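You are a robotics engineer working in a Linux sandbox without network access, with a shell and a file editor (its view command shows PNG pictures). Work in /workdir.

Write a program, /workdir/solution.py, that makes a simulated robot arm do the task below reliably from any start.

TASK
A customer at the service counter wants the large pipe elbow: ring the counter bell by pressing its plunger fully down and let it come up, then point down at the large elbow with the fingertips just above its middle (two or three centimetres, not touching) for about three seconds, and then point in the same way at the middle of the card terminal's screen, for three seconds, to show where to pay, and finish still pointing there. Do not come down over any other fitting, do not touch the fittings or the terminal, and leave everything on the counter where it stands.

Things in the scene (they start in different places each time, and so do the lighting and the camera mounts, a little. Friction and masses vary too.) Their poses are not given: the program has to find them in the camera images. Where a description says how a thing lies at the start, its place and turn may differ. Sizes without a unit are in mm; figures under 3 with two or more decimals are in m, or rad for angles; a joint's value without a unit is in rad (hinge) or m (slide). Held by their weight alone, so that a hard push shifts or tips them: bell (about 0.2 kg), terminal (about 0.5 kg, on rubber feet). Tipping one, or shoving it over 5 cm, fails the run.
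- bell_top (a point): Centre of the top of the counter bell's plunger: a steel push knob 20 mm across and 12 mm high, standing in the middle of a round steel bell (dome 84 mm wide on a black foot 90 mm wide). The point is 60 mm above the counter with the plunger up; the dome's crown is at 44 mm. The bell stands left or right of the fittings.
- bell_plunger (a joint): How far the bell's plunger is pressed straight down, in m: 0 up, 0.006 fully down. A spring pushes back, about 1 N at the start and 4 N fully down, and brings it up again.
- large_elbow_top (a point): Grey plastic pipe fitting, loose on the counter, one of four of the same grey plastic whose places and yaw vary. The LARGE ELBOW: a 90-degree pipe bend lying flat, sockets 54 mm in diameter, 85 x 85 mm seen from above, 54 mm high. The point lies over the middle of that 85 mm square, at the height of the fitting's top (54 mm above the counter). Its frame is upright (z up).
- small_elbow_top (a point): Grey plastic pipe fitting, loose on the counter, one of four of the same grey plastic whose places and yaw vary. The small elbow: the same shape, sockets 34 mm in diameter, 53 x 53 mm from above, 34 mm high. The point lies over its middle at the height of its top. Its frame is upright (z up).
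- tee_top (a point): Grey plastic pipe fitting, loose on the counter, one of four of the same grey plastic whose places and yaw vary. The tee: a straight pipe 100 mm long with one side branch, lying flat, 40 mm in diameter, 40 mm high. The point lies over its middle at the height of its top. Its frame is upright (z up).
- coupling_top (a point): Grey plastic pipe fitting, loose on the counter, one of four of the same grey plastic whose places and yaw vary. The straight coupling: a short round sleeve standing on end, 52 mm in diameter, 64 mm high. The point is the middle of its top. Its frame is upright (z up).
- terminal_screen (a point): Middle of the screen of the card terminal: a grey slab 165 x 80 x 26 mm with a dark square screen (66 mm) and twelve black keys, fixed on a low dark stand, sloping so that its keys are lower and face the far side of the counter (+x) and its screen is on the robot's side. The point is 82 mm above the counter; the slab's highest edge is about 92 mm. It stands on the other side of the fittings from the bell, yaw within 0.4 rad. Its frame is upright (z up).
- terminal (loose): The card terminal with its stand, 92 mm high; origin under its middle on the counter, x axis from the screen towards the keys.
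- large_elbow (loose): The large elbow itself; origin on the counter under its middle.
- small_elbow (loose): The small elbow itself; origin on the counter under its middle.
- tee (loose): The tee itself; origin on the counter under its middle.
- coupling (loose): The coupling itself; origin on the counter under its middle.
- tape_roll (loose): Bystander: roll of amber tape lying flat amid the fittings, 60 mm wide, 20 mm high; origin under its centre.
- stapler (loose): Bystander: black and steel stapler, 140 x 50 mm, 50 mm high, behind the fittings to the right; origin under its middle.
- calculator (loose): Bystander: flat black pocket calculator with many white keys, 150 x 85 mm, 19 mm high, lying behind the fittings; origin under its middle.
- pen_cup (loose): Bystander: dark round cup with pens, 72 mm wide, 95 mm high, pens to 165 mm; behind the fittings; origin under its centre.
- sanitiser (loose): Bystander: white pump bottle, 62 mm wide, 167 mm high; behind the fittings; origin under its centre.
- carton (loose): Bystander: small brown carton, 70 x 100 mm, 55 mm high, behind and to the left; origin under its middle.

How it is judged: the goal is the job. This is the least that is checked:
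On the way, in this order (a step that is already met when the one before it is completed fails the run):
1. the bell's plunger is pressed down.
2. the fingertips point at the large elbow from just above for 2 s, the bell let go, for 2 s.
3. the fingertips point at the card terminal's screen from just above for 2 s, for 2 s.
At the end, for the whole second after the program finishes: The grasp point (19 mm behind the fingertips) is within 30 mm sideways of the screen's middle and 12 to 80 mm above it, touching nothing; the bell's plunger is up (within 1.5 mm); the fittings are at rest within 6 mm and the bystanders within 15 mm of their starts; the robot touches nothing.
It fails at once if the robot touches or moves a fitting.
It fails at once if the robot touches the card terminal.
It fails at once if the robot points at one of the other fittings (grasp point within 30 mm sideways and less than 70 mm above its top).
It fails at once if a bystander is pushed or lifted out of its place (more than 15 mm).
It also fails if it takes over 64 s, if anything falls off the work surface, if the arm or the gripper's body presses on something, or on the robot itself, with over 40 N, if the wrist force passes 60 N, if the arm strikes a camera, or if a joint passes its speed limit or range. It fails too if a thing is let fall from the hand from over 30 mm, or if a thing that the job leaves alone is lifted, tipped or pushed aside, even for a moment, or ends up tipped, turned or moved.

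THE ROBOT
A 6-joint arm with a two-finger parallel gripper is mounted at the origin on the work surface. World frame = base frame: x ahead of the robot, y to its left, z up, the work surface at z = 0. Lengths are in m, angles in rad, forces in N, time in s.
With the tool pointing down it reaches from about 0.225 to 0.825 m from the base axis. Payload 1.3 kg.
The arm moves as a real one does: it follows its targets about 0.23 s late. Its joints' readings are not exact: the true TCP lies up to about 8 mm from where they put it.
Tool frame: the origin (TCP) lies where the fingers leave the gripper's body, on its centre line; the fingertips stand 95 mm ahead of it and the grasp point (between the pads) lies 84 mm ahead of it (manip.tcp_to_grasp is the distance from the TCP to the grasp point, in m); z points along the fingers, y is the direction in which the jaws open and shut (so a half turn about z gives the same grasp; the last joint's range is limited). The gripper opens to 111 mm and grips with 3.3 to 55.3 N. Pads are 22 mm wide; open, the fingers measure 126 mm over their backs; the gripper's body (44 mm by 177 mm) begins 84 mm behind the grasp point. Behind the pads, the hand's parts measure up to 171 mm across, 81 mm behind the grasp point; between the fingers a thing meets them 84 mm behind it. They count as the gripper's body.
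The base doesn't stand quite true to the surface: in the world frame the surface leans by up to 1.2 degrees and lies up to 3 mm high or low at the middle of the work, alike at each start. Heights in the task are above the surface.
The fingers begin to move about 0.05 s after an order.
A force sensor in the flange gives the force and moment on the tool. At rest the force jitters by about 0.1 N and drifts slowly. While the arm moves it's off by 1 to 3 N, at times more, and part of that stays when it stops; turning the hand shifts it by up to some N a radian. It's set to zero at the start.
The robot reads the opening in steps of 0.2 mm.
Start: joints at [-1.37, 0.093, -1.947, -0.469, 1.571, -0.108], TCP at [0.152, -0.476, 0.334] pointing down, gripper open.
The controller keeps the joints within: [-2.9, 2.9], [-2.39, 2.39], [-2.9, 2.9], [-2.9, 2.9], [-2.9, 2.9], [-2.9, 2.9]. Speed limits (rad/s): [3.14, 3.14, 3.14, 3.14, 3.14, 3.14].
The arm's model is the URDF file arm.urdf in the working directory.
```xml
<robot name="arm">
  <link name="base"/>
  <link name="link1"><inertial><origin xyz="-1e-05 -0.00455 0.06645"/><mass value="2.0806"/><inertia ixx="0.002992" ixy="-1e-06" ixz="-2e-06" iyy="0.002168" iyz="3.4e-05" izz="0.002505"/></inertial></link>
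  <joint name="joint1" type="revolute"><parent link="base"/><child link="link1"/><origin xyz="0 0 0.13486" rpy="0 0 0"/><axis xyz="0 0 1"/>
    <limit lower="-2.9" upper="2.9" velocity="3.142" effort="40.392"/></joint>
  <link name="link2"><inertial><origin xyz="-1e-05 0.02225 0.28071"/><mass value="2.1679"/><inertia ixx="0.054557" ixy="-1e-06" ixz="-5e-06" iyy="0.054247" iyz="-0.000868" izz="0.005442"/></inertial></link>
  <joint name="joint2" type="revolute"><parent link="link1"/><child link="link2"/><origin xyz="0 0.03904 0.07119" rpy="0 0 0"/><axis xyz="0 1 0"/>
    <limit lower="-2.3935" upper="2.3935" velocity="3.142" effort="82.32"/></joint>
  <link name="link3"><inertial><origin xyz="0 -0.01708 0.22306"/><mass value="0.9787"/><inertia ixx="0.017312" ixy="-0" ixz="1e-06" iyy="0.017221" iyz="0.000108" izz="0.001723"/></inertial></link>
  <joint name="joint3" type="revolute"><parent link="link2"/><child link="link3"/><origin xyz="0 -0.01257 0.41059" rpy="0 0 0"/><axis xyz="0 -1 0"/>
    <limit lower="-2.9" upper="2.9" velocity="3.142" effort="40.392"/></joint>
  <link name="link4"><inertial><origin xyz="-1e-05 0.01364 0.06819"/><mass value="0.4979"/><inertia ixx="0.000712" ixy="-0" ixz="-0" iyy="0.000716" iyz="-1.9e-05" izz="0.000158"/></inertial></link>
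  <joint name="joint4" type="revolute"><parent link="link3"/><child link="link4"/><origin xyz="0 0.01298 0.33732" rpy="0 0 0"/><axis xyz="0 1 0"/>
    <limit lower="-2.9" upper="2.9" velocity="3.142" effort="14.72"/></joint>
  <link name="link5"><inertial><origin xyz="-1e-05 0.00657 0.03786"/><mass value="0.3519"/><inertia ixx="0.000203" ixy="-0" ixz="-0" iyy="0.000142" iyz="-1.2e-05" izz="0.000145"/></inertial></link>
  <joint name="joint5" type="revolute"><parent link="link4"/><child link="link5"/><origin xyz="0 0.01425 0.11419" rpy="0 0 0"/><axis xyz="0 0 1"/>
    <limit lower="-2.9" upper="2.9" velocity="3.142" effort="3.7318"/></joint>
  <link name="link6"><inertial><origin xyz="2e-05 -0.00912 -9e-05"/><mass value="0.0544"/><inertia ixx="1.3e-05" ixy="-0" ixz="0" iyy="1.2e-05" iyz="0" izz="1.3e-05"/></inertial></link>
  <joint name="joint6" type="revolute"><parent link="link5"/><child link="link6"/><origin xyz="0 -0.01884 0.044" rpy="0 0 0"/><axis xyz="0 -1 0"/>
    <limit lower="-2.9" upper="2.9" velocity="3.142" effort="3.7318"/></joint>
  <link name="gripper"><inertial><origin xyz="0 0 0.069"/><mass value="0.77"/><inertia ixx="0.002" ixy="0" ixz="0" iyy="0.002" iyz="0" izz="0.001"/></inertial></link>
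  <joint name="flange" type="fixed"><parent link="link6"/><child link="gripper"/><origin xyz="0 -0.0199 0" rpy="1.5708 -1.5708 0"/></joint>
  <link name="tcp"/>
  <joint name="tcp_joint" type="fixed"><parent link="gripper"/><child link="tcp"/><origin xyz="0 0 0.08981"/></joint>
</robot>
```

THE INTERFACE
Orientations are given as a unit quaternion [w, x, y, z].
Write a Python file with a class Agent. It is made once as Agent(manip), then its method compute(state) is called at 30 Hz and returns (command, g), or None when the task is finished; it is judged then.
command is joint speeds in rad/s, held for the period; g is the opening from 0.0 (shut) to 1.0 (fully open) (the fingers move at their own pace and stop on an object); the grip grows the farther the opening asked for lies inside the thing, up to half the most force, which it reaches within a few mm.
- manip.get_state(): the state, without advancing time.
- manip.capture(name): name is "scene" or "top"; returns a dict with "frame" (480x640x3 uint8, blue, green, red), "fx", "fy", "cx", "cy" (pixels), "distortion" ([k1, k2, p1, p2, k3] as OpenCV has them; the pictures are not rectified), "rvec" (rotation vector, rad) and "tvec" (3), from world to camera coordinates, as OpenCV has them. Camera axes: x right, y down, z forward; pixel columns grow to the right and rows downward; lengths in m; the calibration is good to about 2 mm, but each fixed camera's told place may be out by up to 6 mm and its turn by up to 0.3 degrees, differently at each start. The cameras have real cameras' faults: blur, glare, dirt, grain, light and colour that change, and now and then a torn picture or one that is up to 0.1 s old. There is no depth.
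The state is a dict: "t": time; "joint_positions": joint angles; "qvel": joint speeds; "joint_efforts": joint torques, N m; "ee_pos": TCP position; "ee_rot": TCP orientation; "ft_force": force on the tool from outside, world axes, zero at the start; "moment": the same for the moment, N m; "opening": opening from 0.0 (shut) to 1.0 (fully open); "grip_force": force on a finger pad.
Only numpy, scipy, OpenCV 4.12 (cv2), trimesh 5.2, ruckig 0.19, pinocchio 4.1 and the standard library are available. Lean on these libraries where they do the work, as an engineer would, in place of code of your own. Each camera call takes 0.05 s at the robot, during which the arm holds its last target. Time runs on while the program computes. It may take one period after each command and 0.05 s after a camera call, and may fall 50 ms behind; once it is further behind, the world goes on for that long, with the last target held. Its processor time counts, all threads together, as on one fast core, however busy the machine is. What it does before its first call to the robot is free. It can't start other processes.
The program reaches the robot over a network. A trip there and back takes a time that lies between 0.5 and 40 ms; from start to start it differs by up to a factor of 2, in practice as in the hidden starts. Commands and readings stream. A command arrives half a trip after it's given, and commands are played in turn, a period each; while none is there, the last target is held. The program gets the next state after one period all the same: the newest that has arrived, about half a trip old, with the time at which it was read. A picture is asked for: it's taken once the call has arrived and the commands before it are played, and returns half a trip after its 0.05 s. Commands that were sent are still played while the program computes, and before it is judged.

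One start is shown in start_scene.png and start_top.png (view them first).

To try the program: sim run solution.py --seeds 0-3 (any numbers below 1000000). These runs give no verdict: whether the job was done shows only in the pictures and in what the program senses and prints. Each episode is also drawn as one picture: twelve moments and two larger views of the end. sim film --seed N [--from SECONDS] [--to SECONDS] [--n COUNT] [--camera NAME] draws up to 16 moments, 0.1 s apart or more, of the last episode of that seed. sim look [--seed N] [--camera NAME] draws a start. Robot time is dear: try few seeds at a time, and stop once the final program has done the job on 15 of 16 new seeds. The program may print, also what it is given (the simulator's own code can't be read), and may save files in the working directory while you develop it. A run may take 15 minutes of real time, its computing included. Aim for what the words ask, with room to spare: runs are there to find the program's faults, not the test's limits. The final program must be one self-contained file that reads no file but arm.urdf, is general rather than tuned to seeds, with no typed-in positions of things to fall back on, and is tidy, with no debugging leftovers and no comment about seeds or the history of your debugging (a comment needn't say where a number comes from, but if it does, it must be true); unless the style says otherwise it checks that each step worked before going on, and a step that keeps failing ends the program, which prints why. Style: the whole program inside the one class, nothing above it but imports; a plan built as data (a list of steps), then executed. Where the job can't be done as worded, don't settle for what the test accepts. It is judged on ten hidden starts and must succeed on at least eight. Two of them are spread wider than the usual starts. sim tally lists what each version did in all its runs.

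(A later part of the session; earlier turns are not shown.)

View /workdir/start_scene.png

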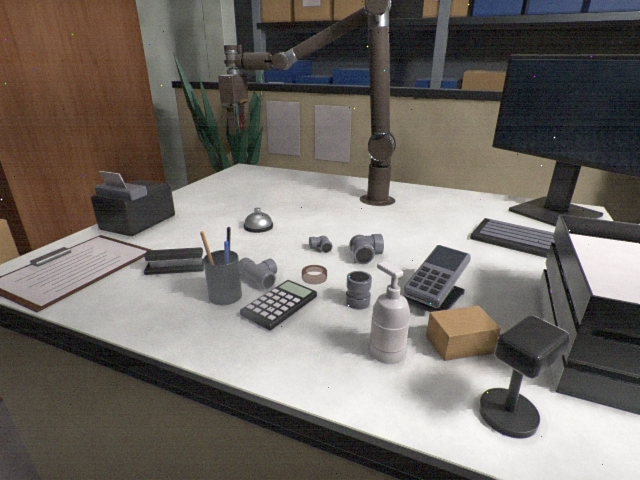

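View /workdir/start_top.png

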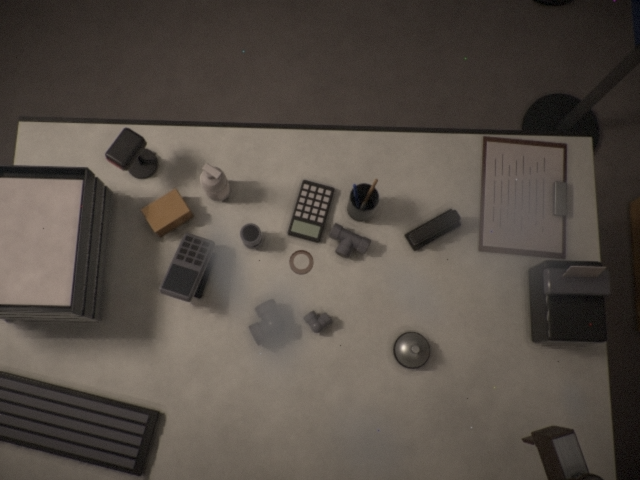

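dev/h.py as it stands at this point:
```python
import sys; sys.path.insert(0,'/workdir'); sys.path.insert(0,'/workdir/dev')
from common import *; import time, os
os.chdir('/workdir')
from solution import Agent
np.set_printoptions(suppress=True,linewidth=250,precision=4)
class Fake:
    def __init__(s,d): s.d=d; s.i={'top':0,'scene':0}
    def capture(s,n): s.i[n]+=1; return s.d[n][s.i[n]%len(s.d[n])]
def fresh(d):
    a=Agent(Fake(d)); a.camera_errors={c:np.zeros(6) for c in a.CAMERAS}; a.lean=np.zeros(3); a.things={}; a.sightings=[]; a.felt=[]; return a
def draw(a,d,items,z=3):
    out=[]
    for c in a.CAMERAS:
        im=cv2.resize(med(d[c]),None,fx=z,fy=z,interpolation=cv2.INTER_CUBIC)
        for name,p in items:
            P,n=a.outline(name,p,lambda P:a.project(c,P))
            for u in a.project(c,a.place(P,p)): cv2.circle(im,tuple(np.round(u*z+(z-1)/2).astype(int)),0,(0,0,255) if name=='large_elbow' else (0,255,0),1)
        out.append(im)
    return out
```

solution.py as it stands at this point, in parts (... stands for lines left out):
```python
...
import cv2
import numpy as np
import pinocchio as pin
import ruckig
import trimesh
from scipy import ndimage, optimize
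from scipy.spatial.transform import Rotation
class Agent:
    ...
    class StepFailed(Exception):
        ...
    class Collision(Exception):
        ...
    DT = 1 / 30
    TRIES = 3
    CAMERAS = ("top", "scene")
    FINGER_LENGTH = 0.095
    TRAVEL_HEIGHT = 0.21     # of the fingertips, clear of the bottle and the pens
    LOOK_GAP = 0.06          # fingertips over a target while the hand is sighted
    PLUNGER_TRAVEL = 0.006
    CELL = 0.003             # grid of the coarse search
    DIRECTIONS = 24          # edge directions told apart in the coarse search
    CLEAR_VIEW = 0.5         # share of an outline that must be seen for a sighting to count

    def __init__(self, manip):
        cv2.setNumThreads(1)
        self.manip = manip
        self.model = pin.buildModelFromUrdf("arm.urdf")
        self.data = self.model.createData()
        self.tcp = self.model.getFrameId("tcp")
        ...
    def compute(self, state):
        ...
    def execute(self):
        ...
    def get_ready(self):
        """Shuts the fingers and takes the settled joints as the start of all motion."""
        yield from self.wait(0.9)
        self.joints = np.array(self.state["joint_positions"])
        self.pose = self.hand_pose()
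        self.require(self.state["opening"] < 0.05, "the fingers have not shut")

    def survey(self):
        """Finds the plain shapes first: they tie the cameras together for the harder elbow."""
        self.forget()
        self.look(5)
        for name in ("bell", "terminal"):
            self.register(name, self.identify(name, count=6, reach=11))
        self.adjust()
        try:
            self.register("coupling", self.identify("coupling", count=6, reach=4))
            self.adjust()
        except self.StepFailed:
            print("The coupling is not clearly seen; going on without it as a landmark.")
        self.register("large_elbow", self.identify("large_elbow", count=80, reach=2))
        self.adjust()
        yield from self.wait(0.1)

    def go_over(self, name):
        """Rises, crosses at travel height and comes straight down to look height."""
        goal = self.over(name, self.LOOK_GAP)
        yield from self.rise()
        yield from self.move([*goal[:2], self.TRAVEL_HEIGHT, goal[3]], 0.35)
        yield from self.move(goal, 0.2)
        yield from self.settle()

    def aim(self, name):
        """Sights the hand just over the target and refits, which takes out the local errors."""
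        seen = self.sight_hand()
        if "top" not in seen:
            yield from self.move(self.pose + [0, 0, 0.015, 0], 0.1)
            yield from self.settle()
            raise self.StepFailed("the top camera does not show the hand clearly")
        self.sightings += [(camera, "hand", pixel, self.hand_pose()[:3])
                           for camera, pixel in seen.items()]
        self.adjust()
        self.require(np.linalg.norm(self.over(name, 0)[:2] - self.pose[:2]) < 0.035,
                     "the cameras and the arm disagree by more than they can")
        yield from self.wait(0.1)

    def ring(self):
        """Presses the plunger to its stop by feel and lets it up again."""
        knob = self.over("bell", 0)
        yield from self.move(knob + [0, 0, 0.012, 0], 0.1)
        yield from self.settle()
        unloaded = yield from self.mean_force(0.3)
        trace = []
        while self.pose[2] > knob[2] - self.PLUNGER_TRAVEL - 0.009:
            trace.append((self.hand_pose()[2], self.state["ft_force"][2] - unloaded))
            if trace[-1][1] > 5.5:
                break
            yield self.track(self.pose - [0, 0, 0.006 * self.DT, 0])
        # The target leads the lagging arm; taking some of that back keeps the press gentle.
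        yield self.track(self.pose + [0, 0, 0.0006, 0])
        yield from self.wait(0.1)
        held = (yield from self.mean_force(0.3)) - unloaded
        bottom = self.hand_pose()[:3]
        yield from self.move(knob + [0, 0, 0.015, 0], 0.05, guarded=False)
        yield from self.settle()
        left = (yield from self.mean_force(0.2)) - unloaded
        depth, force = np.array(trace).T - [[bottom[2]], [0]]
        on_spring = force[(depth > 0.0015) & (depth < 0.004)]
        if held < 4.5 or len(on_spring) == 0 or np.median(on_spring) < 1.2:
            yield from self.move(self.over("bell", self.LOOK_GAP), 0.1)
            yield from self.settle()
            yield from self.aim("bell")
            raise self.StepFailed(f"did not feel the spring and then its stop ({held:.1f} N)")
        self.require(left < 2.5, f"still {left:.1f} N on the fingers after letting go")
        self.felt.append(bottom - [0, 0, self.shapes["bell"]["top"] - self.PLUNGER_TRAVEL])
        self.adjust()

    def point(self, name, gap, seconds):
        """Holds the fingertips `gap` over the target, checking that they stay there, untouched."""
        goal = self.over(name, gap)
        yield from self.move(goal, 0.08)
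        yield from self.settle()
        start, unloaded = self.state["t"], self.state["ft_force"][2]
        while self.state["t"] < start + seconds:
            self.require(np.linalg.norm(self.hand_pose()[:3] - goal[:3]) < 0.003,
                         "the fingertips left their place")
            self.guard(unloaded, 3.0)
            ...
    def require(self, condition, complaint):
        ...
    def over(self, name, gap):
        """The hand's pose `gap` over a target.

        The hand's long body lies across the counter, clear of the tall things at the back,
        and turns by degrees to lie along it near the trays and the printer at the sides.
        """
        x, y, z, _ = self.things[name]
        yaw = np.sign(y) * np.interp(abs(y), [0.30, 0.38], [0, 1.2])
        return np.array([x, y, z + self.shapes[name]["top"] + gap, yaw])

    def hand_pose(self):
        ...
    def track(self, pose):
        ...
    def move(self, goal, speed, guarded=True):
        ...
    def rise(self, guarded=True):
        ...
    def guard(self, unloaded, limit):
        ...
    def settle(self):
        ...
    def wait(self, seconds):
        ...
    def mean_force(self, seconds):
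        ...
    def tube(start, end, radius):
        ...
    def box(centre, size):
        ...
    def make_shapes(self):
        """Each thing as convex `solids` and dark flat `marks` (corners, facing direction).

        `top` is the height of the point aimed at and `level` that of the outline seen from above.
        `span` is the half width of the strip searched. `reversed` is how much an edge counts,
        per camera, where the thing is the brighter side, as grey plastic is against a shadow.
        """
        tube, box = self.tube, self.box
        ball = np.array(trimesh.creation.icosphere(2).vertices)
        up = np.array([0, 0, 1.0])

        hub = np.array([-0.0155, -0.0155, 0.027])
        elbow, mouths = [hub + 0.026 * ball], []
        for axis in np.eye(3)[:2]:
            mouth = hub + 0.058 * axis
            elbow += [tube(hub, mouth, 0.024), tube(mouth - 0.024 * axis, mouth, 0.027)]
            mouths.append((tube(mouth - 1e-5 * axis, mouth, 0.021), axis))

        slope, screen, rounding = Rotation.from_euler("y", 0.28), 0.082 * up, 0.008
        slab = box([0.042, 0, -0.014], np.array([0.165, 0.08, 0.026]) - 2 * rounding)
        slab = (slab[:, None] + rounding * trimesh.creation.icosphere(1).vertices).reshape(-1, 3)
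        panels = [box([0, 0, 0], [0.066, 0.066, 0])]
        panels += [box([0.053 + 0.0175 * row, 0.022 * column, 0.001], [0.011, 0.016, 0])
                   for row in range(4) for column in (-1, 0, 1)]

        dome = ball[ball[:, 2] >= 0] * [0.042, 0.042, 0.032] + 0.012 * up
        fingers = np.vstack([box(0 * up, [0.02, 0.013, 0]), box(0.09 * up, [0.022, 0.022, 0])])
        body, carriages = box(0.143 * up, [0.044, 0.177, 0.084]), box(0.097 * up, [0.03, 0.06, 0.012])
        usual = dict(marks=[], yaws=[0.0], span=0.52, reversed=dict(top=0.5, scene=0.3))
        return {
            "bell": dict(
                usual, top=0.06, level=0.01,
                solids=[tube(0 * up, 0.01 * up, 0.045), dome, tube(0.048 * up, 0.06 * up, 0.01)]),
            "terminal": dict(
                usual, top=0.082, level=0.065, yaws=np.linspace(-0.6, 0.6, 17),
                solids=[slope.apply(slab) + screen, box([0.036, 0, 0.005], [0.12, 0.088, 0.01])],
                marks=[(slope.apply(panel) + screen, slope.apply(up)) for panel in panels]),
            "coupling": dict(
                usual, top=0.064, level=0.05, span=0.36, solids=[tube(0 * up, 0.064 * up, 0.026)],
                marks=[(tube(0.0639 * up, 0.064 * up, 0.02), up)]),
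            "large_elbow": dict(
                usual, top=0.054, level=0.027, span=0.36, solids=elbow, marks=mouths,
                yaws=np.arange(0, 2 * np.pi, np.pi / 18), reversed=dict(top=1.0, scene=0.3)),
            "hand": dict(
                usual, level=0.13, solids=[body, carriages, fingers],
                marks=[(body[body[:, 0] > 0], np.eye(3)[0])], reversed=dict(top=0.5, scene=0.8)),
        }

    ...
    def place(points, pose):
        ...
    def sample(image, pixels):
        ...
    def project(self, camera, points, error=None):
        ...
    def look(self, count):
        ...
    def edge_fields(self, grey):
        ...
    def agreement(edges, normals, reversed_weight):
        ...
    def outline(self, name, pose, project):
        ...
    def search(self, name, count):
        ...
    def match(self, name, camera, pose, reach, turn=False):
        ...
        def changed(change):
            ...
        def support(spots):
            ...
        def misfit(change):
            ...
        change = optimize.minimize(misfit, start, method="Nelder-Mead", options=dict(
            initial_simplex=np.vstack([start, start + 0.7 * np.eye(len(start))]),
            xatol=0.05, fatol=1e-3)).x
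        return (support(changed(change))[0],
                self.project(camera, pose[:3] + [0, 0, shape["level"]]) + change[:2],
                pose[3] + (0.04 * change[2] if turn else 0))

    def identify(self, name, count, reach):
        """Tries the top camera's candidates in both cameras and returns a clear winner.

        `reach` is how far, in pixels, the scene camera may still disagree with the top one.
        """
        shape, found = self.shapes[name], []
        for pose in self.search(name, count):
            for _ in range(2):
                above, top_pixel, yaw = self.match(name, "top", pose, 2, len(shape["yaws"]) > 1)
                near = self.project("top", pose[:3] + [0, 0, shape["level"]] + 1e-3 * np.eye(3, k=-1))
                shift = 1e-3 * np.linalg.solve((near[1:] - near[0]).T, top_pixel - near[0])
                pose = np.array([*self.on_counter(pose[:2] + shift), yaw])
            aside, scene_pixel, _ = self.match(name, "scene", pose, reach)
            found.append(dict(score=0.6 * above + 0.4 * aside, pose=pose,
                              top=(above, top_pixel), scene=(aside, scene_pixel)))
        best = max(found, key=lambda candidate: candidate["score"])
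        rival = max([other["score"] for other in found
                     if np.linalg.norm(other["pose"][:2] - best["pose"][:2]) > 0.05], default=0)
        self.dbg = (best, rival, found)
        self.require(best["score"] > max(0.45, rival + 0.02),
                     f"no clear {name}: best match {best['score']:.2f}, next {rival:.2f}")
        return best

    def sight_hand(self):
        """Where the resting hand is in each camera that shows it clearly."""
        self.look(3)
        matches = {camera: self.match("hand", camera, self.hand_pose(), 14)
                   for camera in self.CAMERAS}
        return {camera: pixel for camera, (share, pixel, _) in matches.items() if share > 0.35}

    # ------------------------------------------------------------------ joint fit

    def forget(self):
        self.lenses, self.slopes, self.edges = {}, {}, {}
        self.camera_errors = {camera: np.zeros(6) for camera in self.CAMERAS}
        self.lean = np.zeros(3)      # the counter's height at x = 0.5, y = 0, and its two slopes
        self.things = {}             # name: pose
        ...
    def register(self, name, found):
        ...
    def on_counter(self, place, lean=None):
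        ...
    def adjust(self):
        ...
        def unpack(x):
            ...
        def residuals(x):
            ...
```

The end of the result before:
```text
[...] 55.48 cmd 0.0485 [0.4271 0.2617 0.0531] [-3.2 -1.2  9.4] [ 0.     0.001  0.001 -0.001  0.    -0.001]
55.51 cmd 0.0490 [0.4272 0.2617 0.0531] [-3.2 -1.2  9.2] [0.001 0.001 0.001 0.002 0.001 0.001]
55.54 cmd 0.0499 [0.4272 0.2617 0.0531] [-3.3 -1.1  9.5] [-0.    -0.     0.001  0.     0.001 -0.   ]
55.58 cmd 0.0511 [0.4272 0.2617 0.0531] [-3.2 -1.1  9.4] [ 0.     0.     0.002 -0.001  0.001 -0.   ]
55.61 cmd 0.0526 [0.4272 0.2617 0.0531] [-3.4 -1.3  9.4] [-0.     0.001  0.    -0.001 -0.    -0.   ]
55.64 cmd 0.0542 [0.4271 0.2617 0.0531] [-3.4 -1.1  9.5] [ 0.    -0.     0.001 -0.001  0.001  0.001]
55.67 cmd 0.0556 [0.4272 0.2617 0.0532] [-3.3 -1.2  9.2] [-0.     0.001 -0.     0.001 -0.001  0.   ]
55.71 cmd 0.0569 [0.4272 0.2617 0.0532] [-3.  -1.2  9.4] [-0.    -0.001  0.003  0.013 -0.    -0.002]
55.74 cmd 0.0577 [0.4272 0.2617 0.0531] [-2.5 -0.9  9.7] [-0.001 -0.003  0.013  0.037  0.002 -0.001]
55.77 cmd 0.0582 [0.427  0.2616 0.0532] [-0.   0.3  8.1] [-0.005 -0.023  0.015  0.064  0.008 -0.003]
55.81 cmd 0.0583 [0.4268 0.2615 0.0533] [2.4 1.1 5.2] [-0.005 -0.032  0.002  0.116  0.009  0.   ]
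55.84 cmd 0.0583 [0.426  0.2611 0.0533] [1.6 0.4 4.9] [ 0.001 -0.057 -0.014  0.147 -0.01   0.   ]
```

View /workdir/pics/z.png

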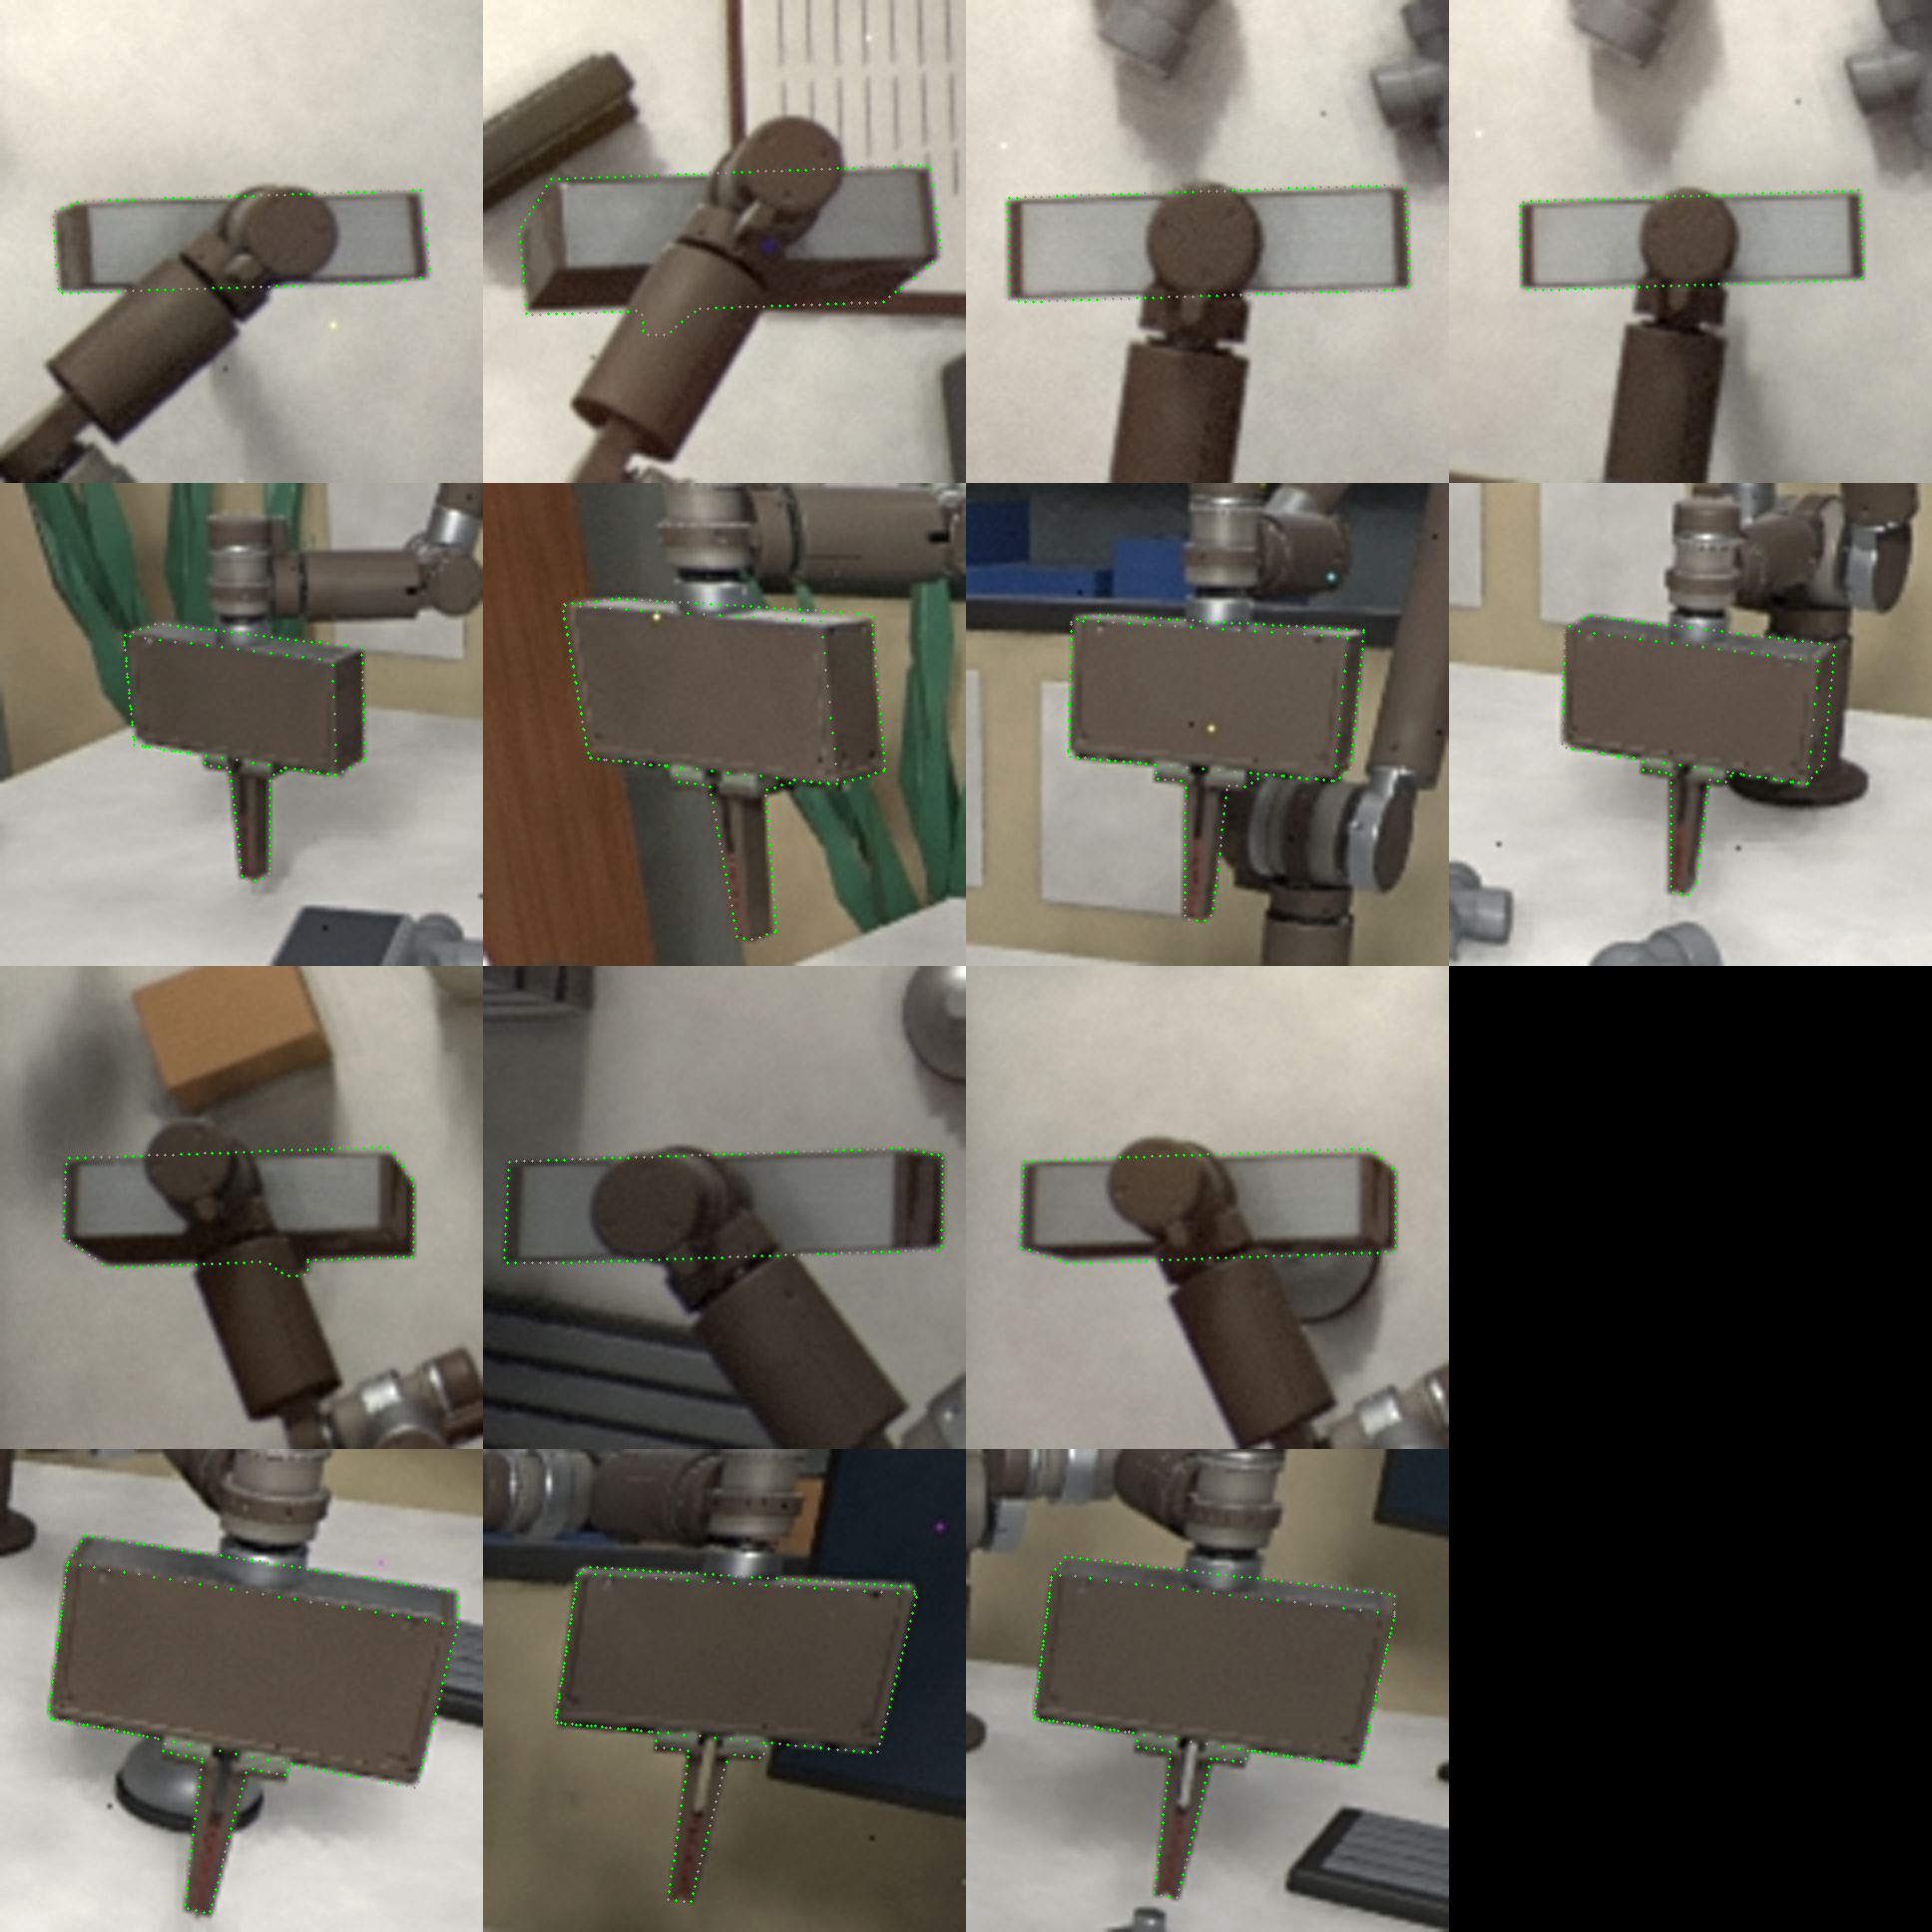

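```bash
cd /workdir; python - <<'E'
s=open('solution.py').read()
def sub(a,b,new):
    global s
    i=s.index(a); j=s.index(b,i); s=s[:i]+new+s[j:]
s=s.replace("yield from self.wait(0.9)","yield from self.wait(1.0)")
sub("    def survey","    def go_over",'''    def survey(self):
        """Finds the plain shapes first: they tie the cameras together for the harder elbow."""
        self.forget()
        self.look(5)
        self.locate("bell", count=6, reach=12)
        self.locate("terminal", count=8, reach=12)
        self.adjust()
        landmark = self.identify("coupling", count=6, reach=4)
        if landmark["scene"][0] > self.CLEAR_VIEW:
            self.register("coupling", landmark)
            self.adjust()
        self.locate("large_elbow", count=80, reach=2)
        self.adjust()
        yield from self.wait(0.1)

''')
sub("    def aim","    def point",'''    def aim(self, name):
        """Sights the hand just over the target and refits, which takes out the local errors."""
        self.look(3)
        hand = self.hand_pose()
        matches = {camera: self.match("hand", camera, hand, 14) for camera in self.CAMERAS}
        if matches["top"][0] < self.HAND_VIEW:
            yield from self.move(self.pose + [-0.035, 0, 0.04, 0], 0.15)
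            yield from self.settle()
            raise self.StepFailed("the top camera does not show the hand clearly")
        self.sightings += [(camera, "hand", pixel, hand[:3])
                           for camera, (share, pixel, _) in matches.items()
                           if share >= self.HAND_VIEW]
        before = self.over(name, 0)
        self.adjust()
        self.require(np.linalg.norm((self.over(name, 0) - before)[:3]) < 0.035,
                     "the cameras and the arm disagree by more than they can")
        yield from self.wait(0.1)

    def ring(self):
        """Presses the plunger until the hand stalls on its stop, then lets it up again."""
        knob = self.over("bell", 0)
        yield from self.move(knob + [0, 0, 0.012, 0], 0.1)
        yield from self.settle()
        unloaded = yield from self.mean_force(0.3)
        heights, forces, stalled = [], [], False
        while not stalled and self.pose[2] > knob[2] - self.PLUNGER_TRAVEL - 0.009:
            yield self.track(self.pose - [0, 0, 0.006 * self.DT, 0])
            heights.append(self.hand_pose()[2])
            forces.append(self.state["ft_force"][2] - unloaded)
            stalled = forces[-1] > 9 or (forces[-1] > 4.5 and np.ptp(heights[-6:]) < 0.0004)
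        yield from self.wait(0.4)
        bottom = self.hand_pose()[:3]
        yield from self.move(knob + [0, 0, 0.015, 0], 0.05, guarded=False)
        yield from self.settle()
        left = (yield from self.mean_force(0.2)) - unloaded

        # A miss lands on the rigid dome; the plunger's spring is felt well before the stop.
        above = np.array(heights) - bottom[2]
        on_spring = np.array(forces)[(above > 0.0015) & (above < 0.004)]
        if not (stalled and len(on_spring) and np.median(on_spring) > 1.0):
            yield from self.move(self.over("bell", self.LOOK_GAP), 0.1)
            yield from self.settle()
            yield from self.aim("bell")
            raise self.StepFailed("did not feel the plunger's spring and then its stop")
        self.require(left < 3.0, f"still {left:.1f} N on the fingers after letting go")
        self.felt.append(bottom - [0, 0, self.shapes["bell"]["top"] - self.PLUNGER_TRAVEL])
        self.adjust()
        yield from self.wait(0.1)

''')
s=s.replace("[0.30, 0.38], [0, 1.2]","[0.31, 0.39], [0, np.pi / 2]")
s=s.replace("""    CLEAR_VIEW = 0.5         # share of an outline that must be seen for a sighting to count
""","""    CLEAR_VIEW = 0.5         # share of a thing's outline that must show for a sighting to count
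    HAND_VIEW = 0.33         # the same for the hand, which the wrist partly hides
""")
s=s.replace("marks=[(body[body[:, 0] > 0], np.eye(3)[0])], reversed=dict(top=0.5, scene=0.8)),","""marks=[(body[side * body[:, 0] > 0], side * np.eye(3)[0]) for side in (-1, 1)],
                reversed=dict(top=0.5, scene=0.8)),""")
sub("    def identify","    # ------------------------------------------------------------------ joint fit",'''    def identify(self, name, count, reach):
        """Tries the top camera's candidates in both cameras and returns the best.

        `reach` is how far, in pixels, the scene camera may still disagree with the top one.
        """
        shape, found = self.shapes[name], []
        probes = 1e-3 * np.eye(3, k=-1) + [0, 0, shape["level"]]
        for pose in self.search(name, count):
            for _ in range(2):
                above, top_pixel, yaw = self.match(name, "top", pose, 2, len(shape["yaws"]) > 1)
                near = self.project("top", pose[:3] + probes)
                shift = 1e-3 * np.linalg.solve((near[1:] - near[0]).T, top_pixel - near[0])
                pose = np.array([*self.on_counter(pose[:2] + shift), yaw])
            aside, scene_pixel, _ = self.match(name, "scene", pose, reach)
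            found.append(dict(score=0.6 * above + 0.4 * aside, pose=pose,
                              top=(above, top_pixel), scene=(aside, scene_pixel)))
        best = max(found, key=lambda candidate: candidate["score"])
        rivals = [other["score"] for other in found
                  if np.linalg.norm(other["pose"][:2] - best["pose"][:2]) > 0.05]
        return dict(best, rival=max(rivals, default=0))

    def locate(self, name, count, reach):
        """Registers a thing that the job needs, provided that one place clearly wins."""
        found = self.identify(name, count, reach)
        self.require(found["score"] > max(0.42, found["rival"] + 0.02),
                     f"no clear {name}: best match {found['score']:.2f}, next {found['rival']:.2f}")
        self.register(name, found)

''')
open('solution.py','w').write(s)
E
cat > dev/t15.py <<'E'
from h import *
from multiprocessing import Pool
def run(d):
    a=fresh(d); f=a.identify; log={}
    def ident(name,count,reach): log[name]=b=f(name,count,reach); return b
    a.identify=ident
    try: list(a.survey()); ok=True
    except a.StepFailed as e: ok=False
    return a,log,ok
def one(i):
    a,L0,ok=run(load(i)); o='%2d %s'%(i,ok); rng=np.random.default_rng(i)
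    for name in('large_elbow','bell','terminal'):
        d=load(i); uv=a.project('top',a.things[name][:3])+rng.normal(0,8,2); Y,X=np.indices((480,640)); al=.85*np.exp(-(((X-uv[0])**2+(Y-uv[1])**2)/38**2)**1.5)[...,None]
        col=np.median(d['top'][0]['frame'][250:380,220:420].reshape(-1,3),0)*rng.uniform(.7,1.0)
        for c in d['top']: c['frame']=np.clip(c['frame']*(1-al)+col*al+al*rng.normal(0,1.5,(480,640,1)),0,255).astype(np.uint8)
        b,L,ok=run(d); l=L.get(name)
        o+=' | %s %s t%.2f s%.2f %.2f r%.2f d%3d'%(name[:4],'ok ' if ok else 'NO ',l['top'][0],l['scene'][0],l['score'],l['rival'],1000*np.linalg.norm(l['pose'][:2]-L0[name]['pose'][:2])) if l else ' | none'
    return o
if __name__=='__main__':
    d=load(3); d['top']=[dict(d['top'][0],frame=cv2.imread('start_top.png'))]; a=fresh(d); a.look(1)
    for p in a.search('large_elbow',80):
        s,px,_=a.match('large_elbow','top',p,2,True)
        if s>.47: print(px.round(),round(s,2),end='; ')
    print(); print('\n'.join(Pool(4).map(one,range(48))))
E
cd dev; OMP_NUM_THREADS=1 python t15.py
```

```text
[309. 224.] 0.58; [316. 198.] 0.5; [307. 223.] 0.56; [312. 203.] 0.52; [311. 207.] 0.5; [313. 201.] 0.52; [306. 219.] 0.47; [313. 207.] 0.53; [309. 221.] 0.54; [313. 205.] 0.48; [266. 322.] 0.61; [195. 252.] 0.48; [364. 205.] 0.5; 
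 0 True | larg ok  t0.57 s0.76 0.65 r0.45 d  0 | bell ok  t0.80 s0.87 0.83 r0.41 d  0 | term ok  t0.64 s0.65 0.65 r0.39 d  0
 1 True | larg ok  t0.67 s0.64 0.66 r0.49 d  0 | bell ok  t0.81 s0.80 0.80 r0.39 d  0 | term ok  t0.71 s0.66 0.69 r0.39 d  0
 2 True | larg ok  t0.57 s0.85 0.68 r0.45 d  0 | bell ok  t0.80 s0.73 0.77 r0.42 d  0 | term ok  t0.64 s0.66 0.64 r0.38 d  0
 3 True | larg ok  t0.60 s0.69 0.64 r0.43 d  0 | bell ok  t0.76 s0.65 0.72 r0.38 d  0 | term ok  t0.68 s0.71 0.69 r0.41 d  0
 4 True | larg ok  t0.64 s0.65 0.64 r0.44 d  0 | bell ok  t0.72 s0.58 0.67 r0.40 d  0 | term ok  t0.59 s0.68 0.63 r0.40 d  0
 5 True | larg ok  t0.49 s0.65 0.55 r0.44 d  1 | bell ok  t0.77 s0.86 0.81 r0.39 d  1 | term ok  t0.57 s0.70 0.62 r0.39 d  0
 6 True | larg ok  t0.63 s0.67 0.65 r0.45 d  0 | bell ok  t0.75 s0.82 0.78 r0.38 d  0 | term ok  t0.61 s0.66 0.63 r0.36 d  0
 7 True | larg ok  t0.59 s0.54 0.57 r0.49 d  0 | bell ok  t0.81 s0.81 0.81 r0.39 d  0 | term ok  t0.59 s0.66 0.62 r0.40 d  1
 8 True | larg ok  t0.67 s0.51 0.61 r0.44 d  0 | bell ok  t0.76 s0.80 0.78 r0.45 d  0 | term ok  t0.69 s0.67 0.68 r0.37 d  0
 9 True | larg ok  t0.51 s0.71 0.59 r0.40 d  0 | bell ok  t0.47 s0.81 0.61 r0.44 d  0 | term ok  t0.60 s0.60 0.60 r0.36 d  0
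10 True | larg ok  t0.54 s0.74 0.62 r0.45 d  0 | bell ok  t0.73 s0.84 0.77 r0.43 d  0 | term ok  t0.61 s0.75 0.66 r0.39 d  0
11 True | larg ok  t0.44 s0.57 0.49 r0.44 d  0 | bell ok  t0.76 s0.86 0.80 r0.38 d  0 | term ok  t0.57 s0.70 0.62 r0.33 d  0
12 True | larg ok  t0.57 s0.76 0.64 r0.45 d  0 | bell ok  t0.69 s0.87 0.76 r0.41 d  0 | term ok  t0.60 s0.67 0.63 r0.38 d  0
13 True | larg ok  t0.48 s0.81 0.61 r0.45 d  1 | bell ok  t0.81 s0.80 0.81 r0.38 d  0 | term ok  t0.44 s0.58 0.50 r0.38 d  0
14 True | larg ok  t0.54 s0.79 0.64 r0.43 d  0 | bell ok  t0.79 s0.88 0.82 r0.40 d  0 | term ok  t0.69 s0.67 0.68 r0.42 d  0
15 True | larg ok  t0.67 s0.69 0.68 r0.43 d  0 | bell ok  t0.80 s0.84 0.81 r0.43 d  0 | term NO  t0.47 s0.30 0.40 r0.27 d571
16 True | larg ok  t0.48 s0.45 0.47 r0.42 d  0 | bell ok  t0.77 s0.87 0.81 r0.41 d  0 | term ok  t0.62 s0.62 0.62 r0.34 d  0
17 True | larg ok  t0.56 s0.42 0.50 r0.47 d  1 | bell ok  t0.79 s0.56 0.70 r0.39 d  0 | term ok  t0.71 s0.74 0.72 r0.39 d  0
18 True | larg ok  t0.52 s0.56 0.54 r0.45 d  1 | bell ok  t0.83 s0.52 0.70 r0.36 d  0 | term ok  t0.55 s0.62 0.58 r0.43 d  0
19 True | larg ok  t0.61 s0.60 0.61 r0.43 d  0 | bell ok  t0.48 s0.82 0.62 r0.40 d  0 | term ok  t0.64 s0.66 0.65 r0.36 d  0
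20 True | larg ok  t0.61 s0.73 0.65 r0.45 d  0 | bell ok  t0.79 s0.85 0.81 r0.38 d  0 | term ok  t0.61 s0.57 0.59 r0.40 d  0
21 True | larg ok  t0.63 s0.65 0.64 r0.44 d  0 | bell ok  t0.75 s0.86 0.79 r0.39 d  0 | term ok  t0.61 s0.74 0.66 r0.43 d  0
22 True | larg ok  t0.50 s0.67 0.57 r0.43 d  0 | bell ok  t0.47 s0.79 0.60 r0.41 d 11 | term NO  t0.45 s0.36 0.41 r0.28 d526
23 True | larg ok  t0.47 s0.74 0.58 r0.48 d  0 | bell ok  t0.48 s0.81 0.61 r0.40 d  0 | term ok  t0.66 s0.66 0.66 r0.37 d  0
24 True | larg ok  t0.59 s0.75 0.65 r0.44 d  0 | bell ok  t0.74 s0.75 0.75 r0.43 d  0 | term ok  t0.64 s0.68 0.66 r0.38 d  0
25 True | larg ok  t0.58 s0.67 0.62 r0.47 d  0 | bell ok  t0.83 s0.80 0.82 r0.43 d  0 | term ok  t0.64 s0.71 0.67 r0.40 d  0
26 True | larg ok  t0.60 s0.68 0.63 r0.48 d  0 | bell ok  t0.86 s0.77 0.82 r0.40 d  0 | term ok  t0.67 s0.64 0.66 r0.40 d  0
27 True | larg ok  t0.60 s0.71 0.65 r0.42 d  0 | bell ok  t0.59 s0.83 0.69 r0.43 d  0 | term ok  t0.65 s0.67 0.66 r0.40 d  0
28 True | larg ok  t0.53 s0.63 0.57 r0.44 d  0 | bell ok  t0.71 s0.83 0.76 r0.41 d  0 | term ok  t0.59 s0.69 0.63 r0.37 d  0
29 True | larg ok  t0.52 s0.68 0.59 r0.48 d  0 | bell ok  t0.77 s0.79 0.78 r0.40 d  0 | term ok  t0.58 s0.69 0.62 r0.32 d  0
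30 True | larg ok  t0.66 s0.74 0.69 r0.47 d  0 | bell ok  t0.81 s0.86 0.83 r0.42 d  0 | term ok  t0.54 s0.67 0.59 r0.42 d  0
31 True | larg ok  t0.60 s0.48 0.55 r0.45 d  0 | bell ok  t0.78 s0.68 0.74 r0.38 d  0 | term ok  t0.54 s0.63 0.58 r0.41 d  0
32 True | larg ok  t0.55 s0.68 0.61 r0.44 d  0 | bell ok  t0.71 s0.86 0.77 r0.39 d  0 | term ok  t0.68 s0.65 0.67 r0.39 d  0
33 True | larg ok  t0.61 s0.32 0.50 r0.46 d  0 | bell ok  t0.74 s0.60 0.69 r0.44 d  0 | term ok  t0.67 s0.74 0.70 r0.35 d  0
34 True | larg ok  t0.55 s0.68 0.60 r0.44 d  0 | bell ok  t0.83 s0.80 0.82 r0.44 d  0 | term ok  t0.66 s0.67 0.66 r0.34 d  0
35 True | larg ok  t0.66 s0.73 0.69 r0.47 d  0 | bell ok  t0.50 s0.82 0.63 r0.39 d  5 | term ok  t0.67 s0.67 0.67 r0.37 d  0
36 True | larg ok  t0.51 s0.82 0.63 r0.45 d  0 | bell ok  t0.76 s0.75 0.76 r0.44 d  0 | term ok  t0.58 s0.62 0.59 r0.34 d  0
37 True | larg ok  t0.58 s0.63 0.60 r0.51 d  0 | bell ok  t0.59 s0.79 0.67 r0.40 d  0 | term ok  t0.70 s0.67 0.69 r0.43 d  0
38 True | larg ok  t0.55 s0.61 0.58 r0.41 d  0 | bell ok  t0.75 s0.84 0.79 r0.41 d  0 | term ok  t0.66 s0.62 0.65 r0.36 d  0
39 True | larg ok  t0.59 s0.75 0.66 r0.45 d  0 | bell ok  t0.75 s0.87 0.80 r0.44 d  0 | term ok  t0.67 s0.74 0.70 r0.32 d  0
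40 True | larg ok  t0.55 s0.72 0.62 r0.50 d  0 | bell ok  t0.82 s0.83 0.82 r0.46 d  0 | term ok  t0.69 s0.74 0.71 r0.32 d  0
41 True | larg ok  t0.54 s0.57 0.55 r0.43 d  0 | bell ok  t0.71 s0.68 0.70 r0.41 d  0 | term ok  t0.62 s0.76 0.68 r0.34 d  0
42 True | larg ok  t0.51 s0.83 0.64 r0.44 d  0 | bell ok  t0.52 s0.56 0.54 r0.43 d  2 | term ok  t0.61 s0.64 0.62 r0.41 d  0
43 True | larg ok  t0.54 s0.68 0.59 r0.46 d  0 | bell ok  t0.83 s0.66 0.76 r0.45 d  0 | term ok  t0.69 s0.72 0.71 r0.42 d  0
44 True | larg ok  t0.45 s0.53 0.48 r0.44 d  1 | bell ok  t0.76 s0.81 0.78 r0.41 d  0 | term ok  t0.66 s0.55 0.62 r0.39 d  0
45 True | larg ok  t0.59 s0.39 0.51 r0.44 d  0 | bell ok  t0.75 s0.83 0.78 r0.41 d  0 | term ok  t0.67 s0.64 0.66 r0.37 d  0
46 True | larg ok  t0.62 s0.59 0.61 r0.48 d  0 | bell ok  t0.71 s0.86 0.77 r0.44 d  1 | term ok  t0.63 s0.70 0.66 r0.38 d  0
47 True | larg ok  t0.51 s0.69 0.59 r0.45 d  0 | bell ok  t0.77 s0.80 0.78 r0.37 d  0 | term ok  t0.60 s0.63 0.61 r0.39 d  0
```

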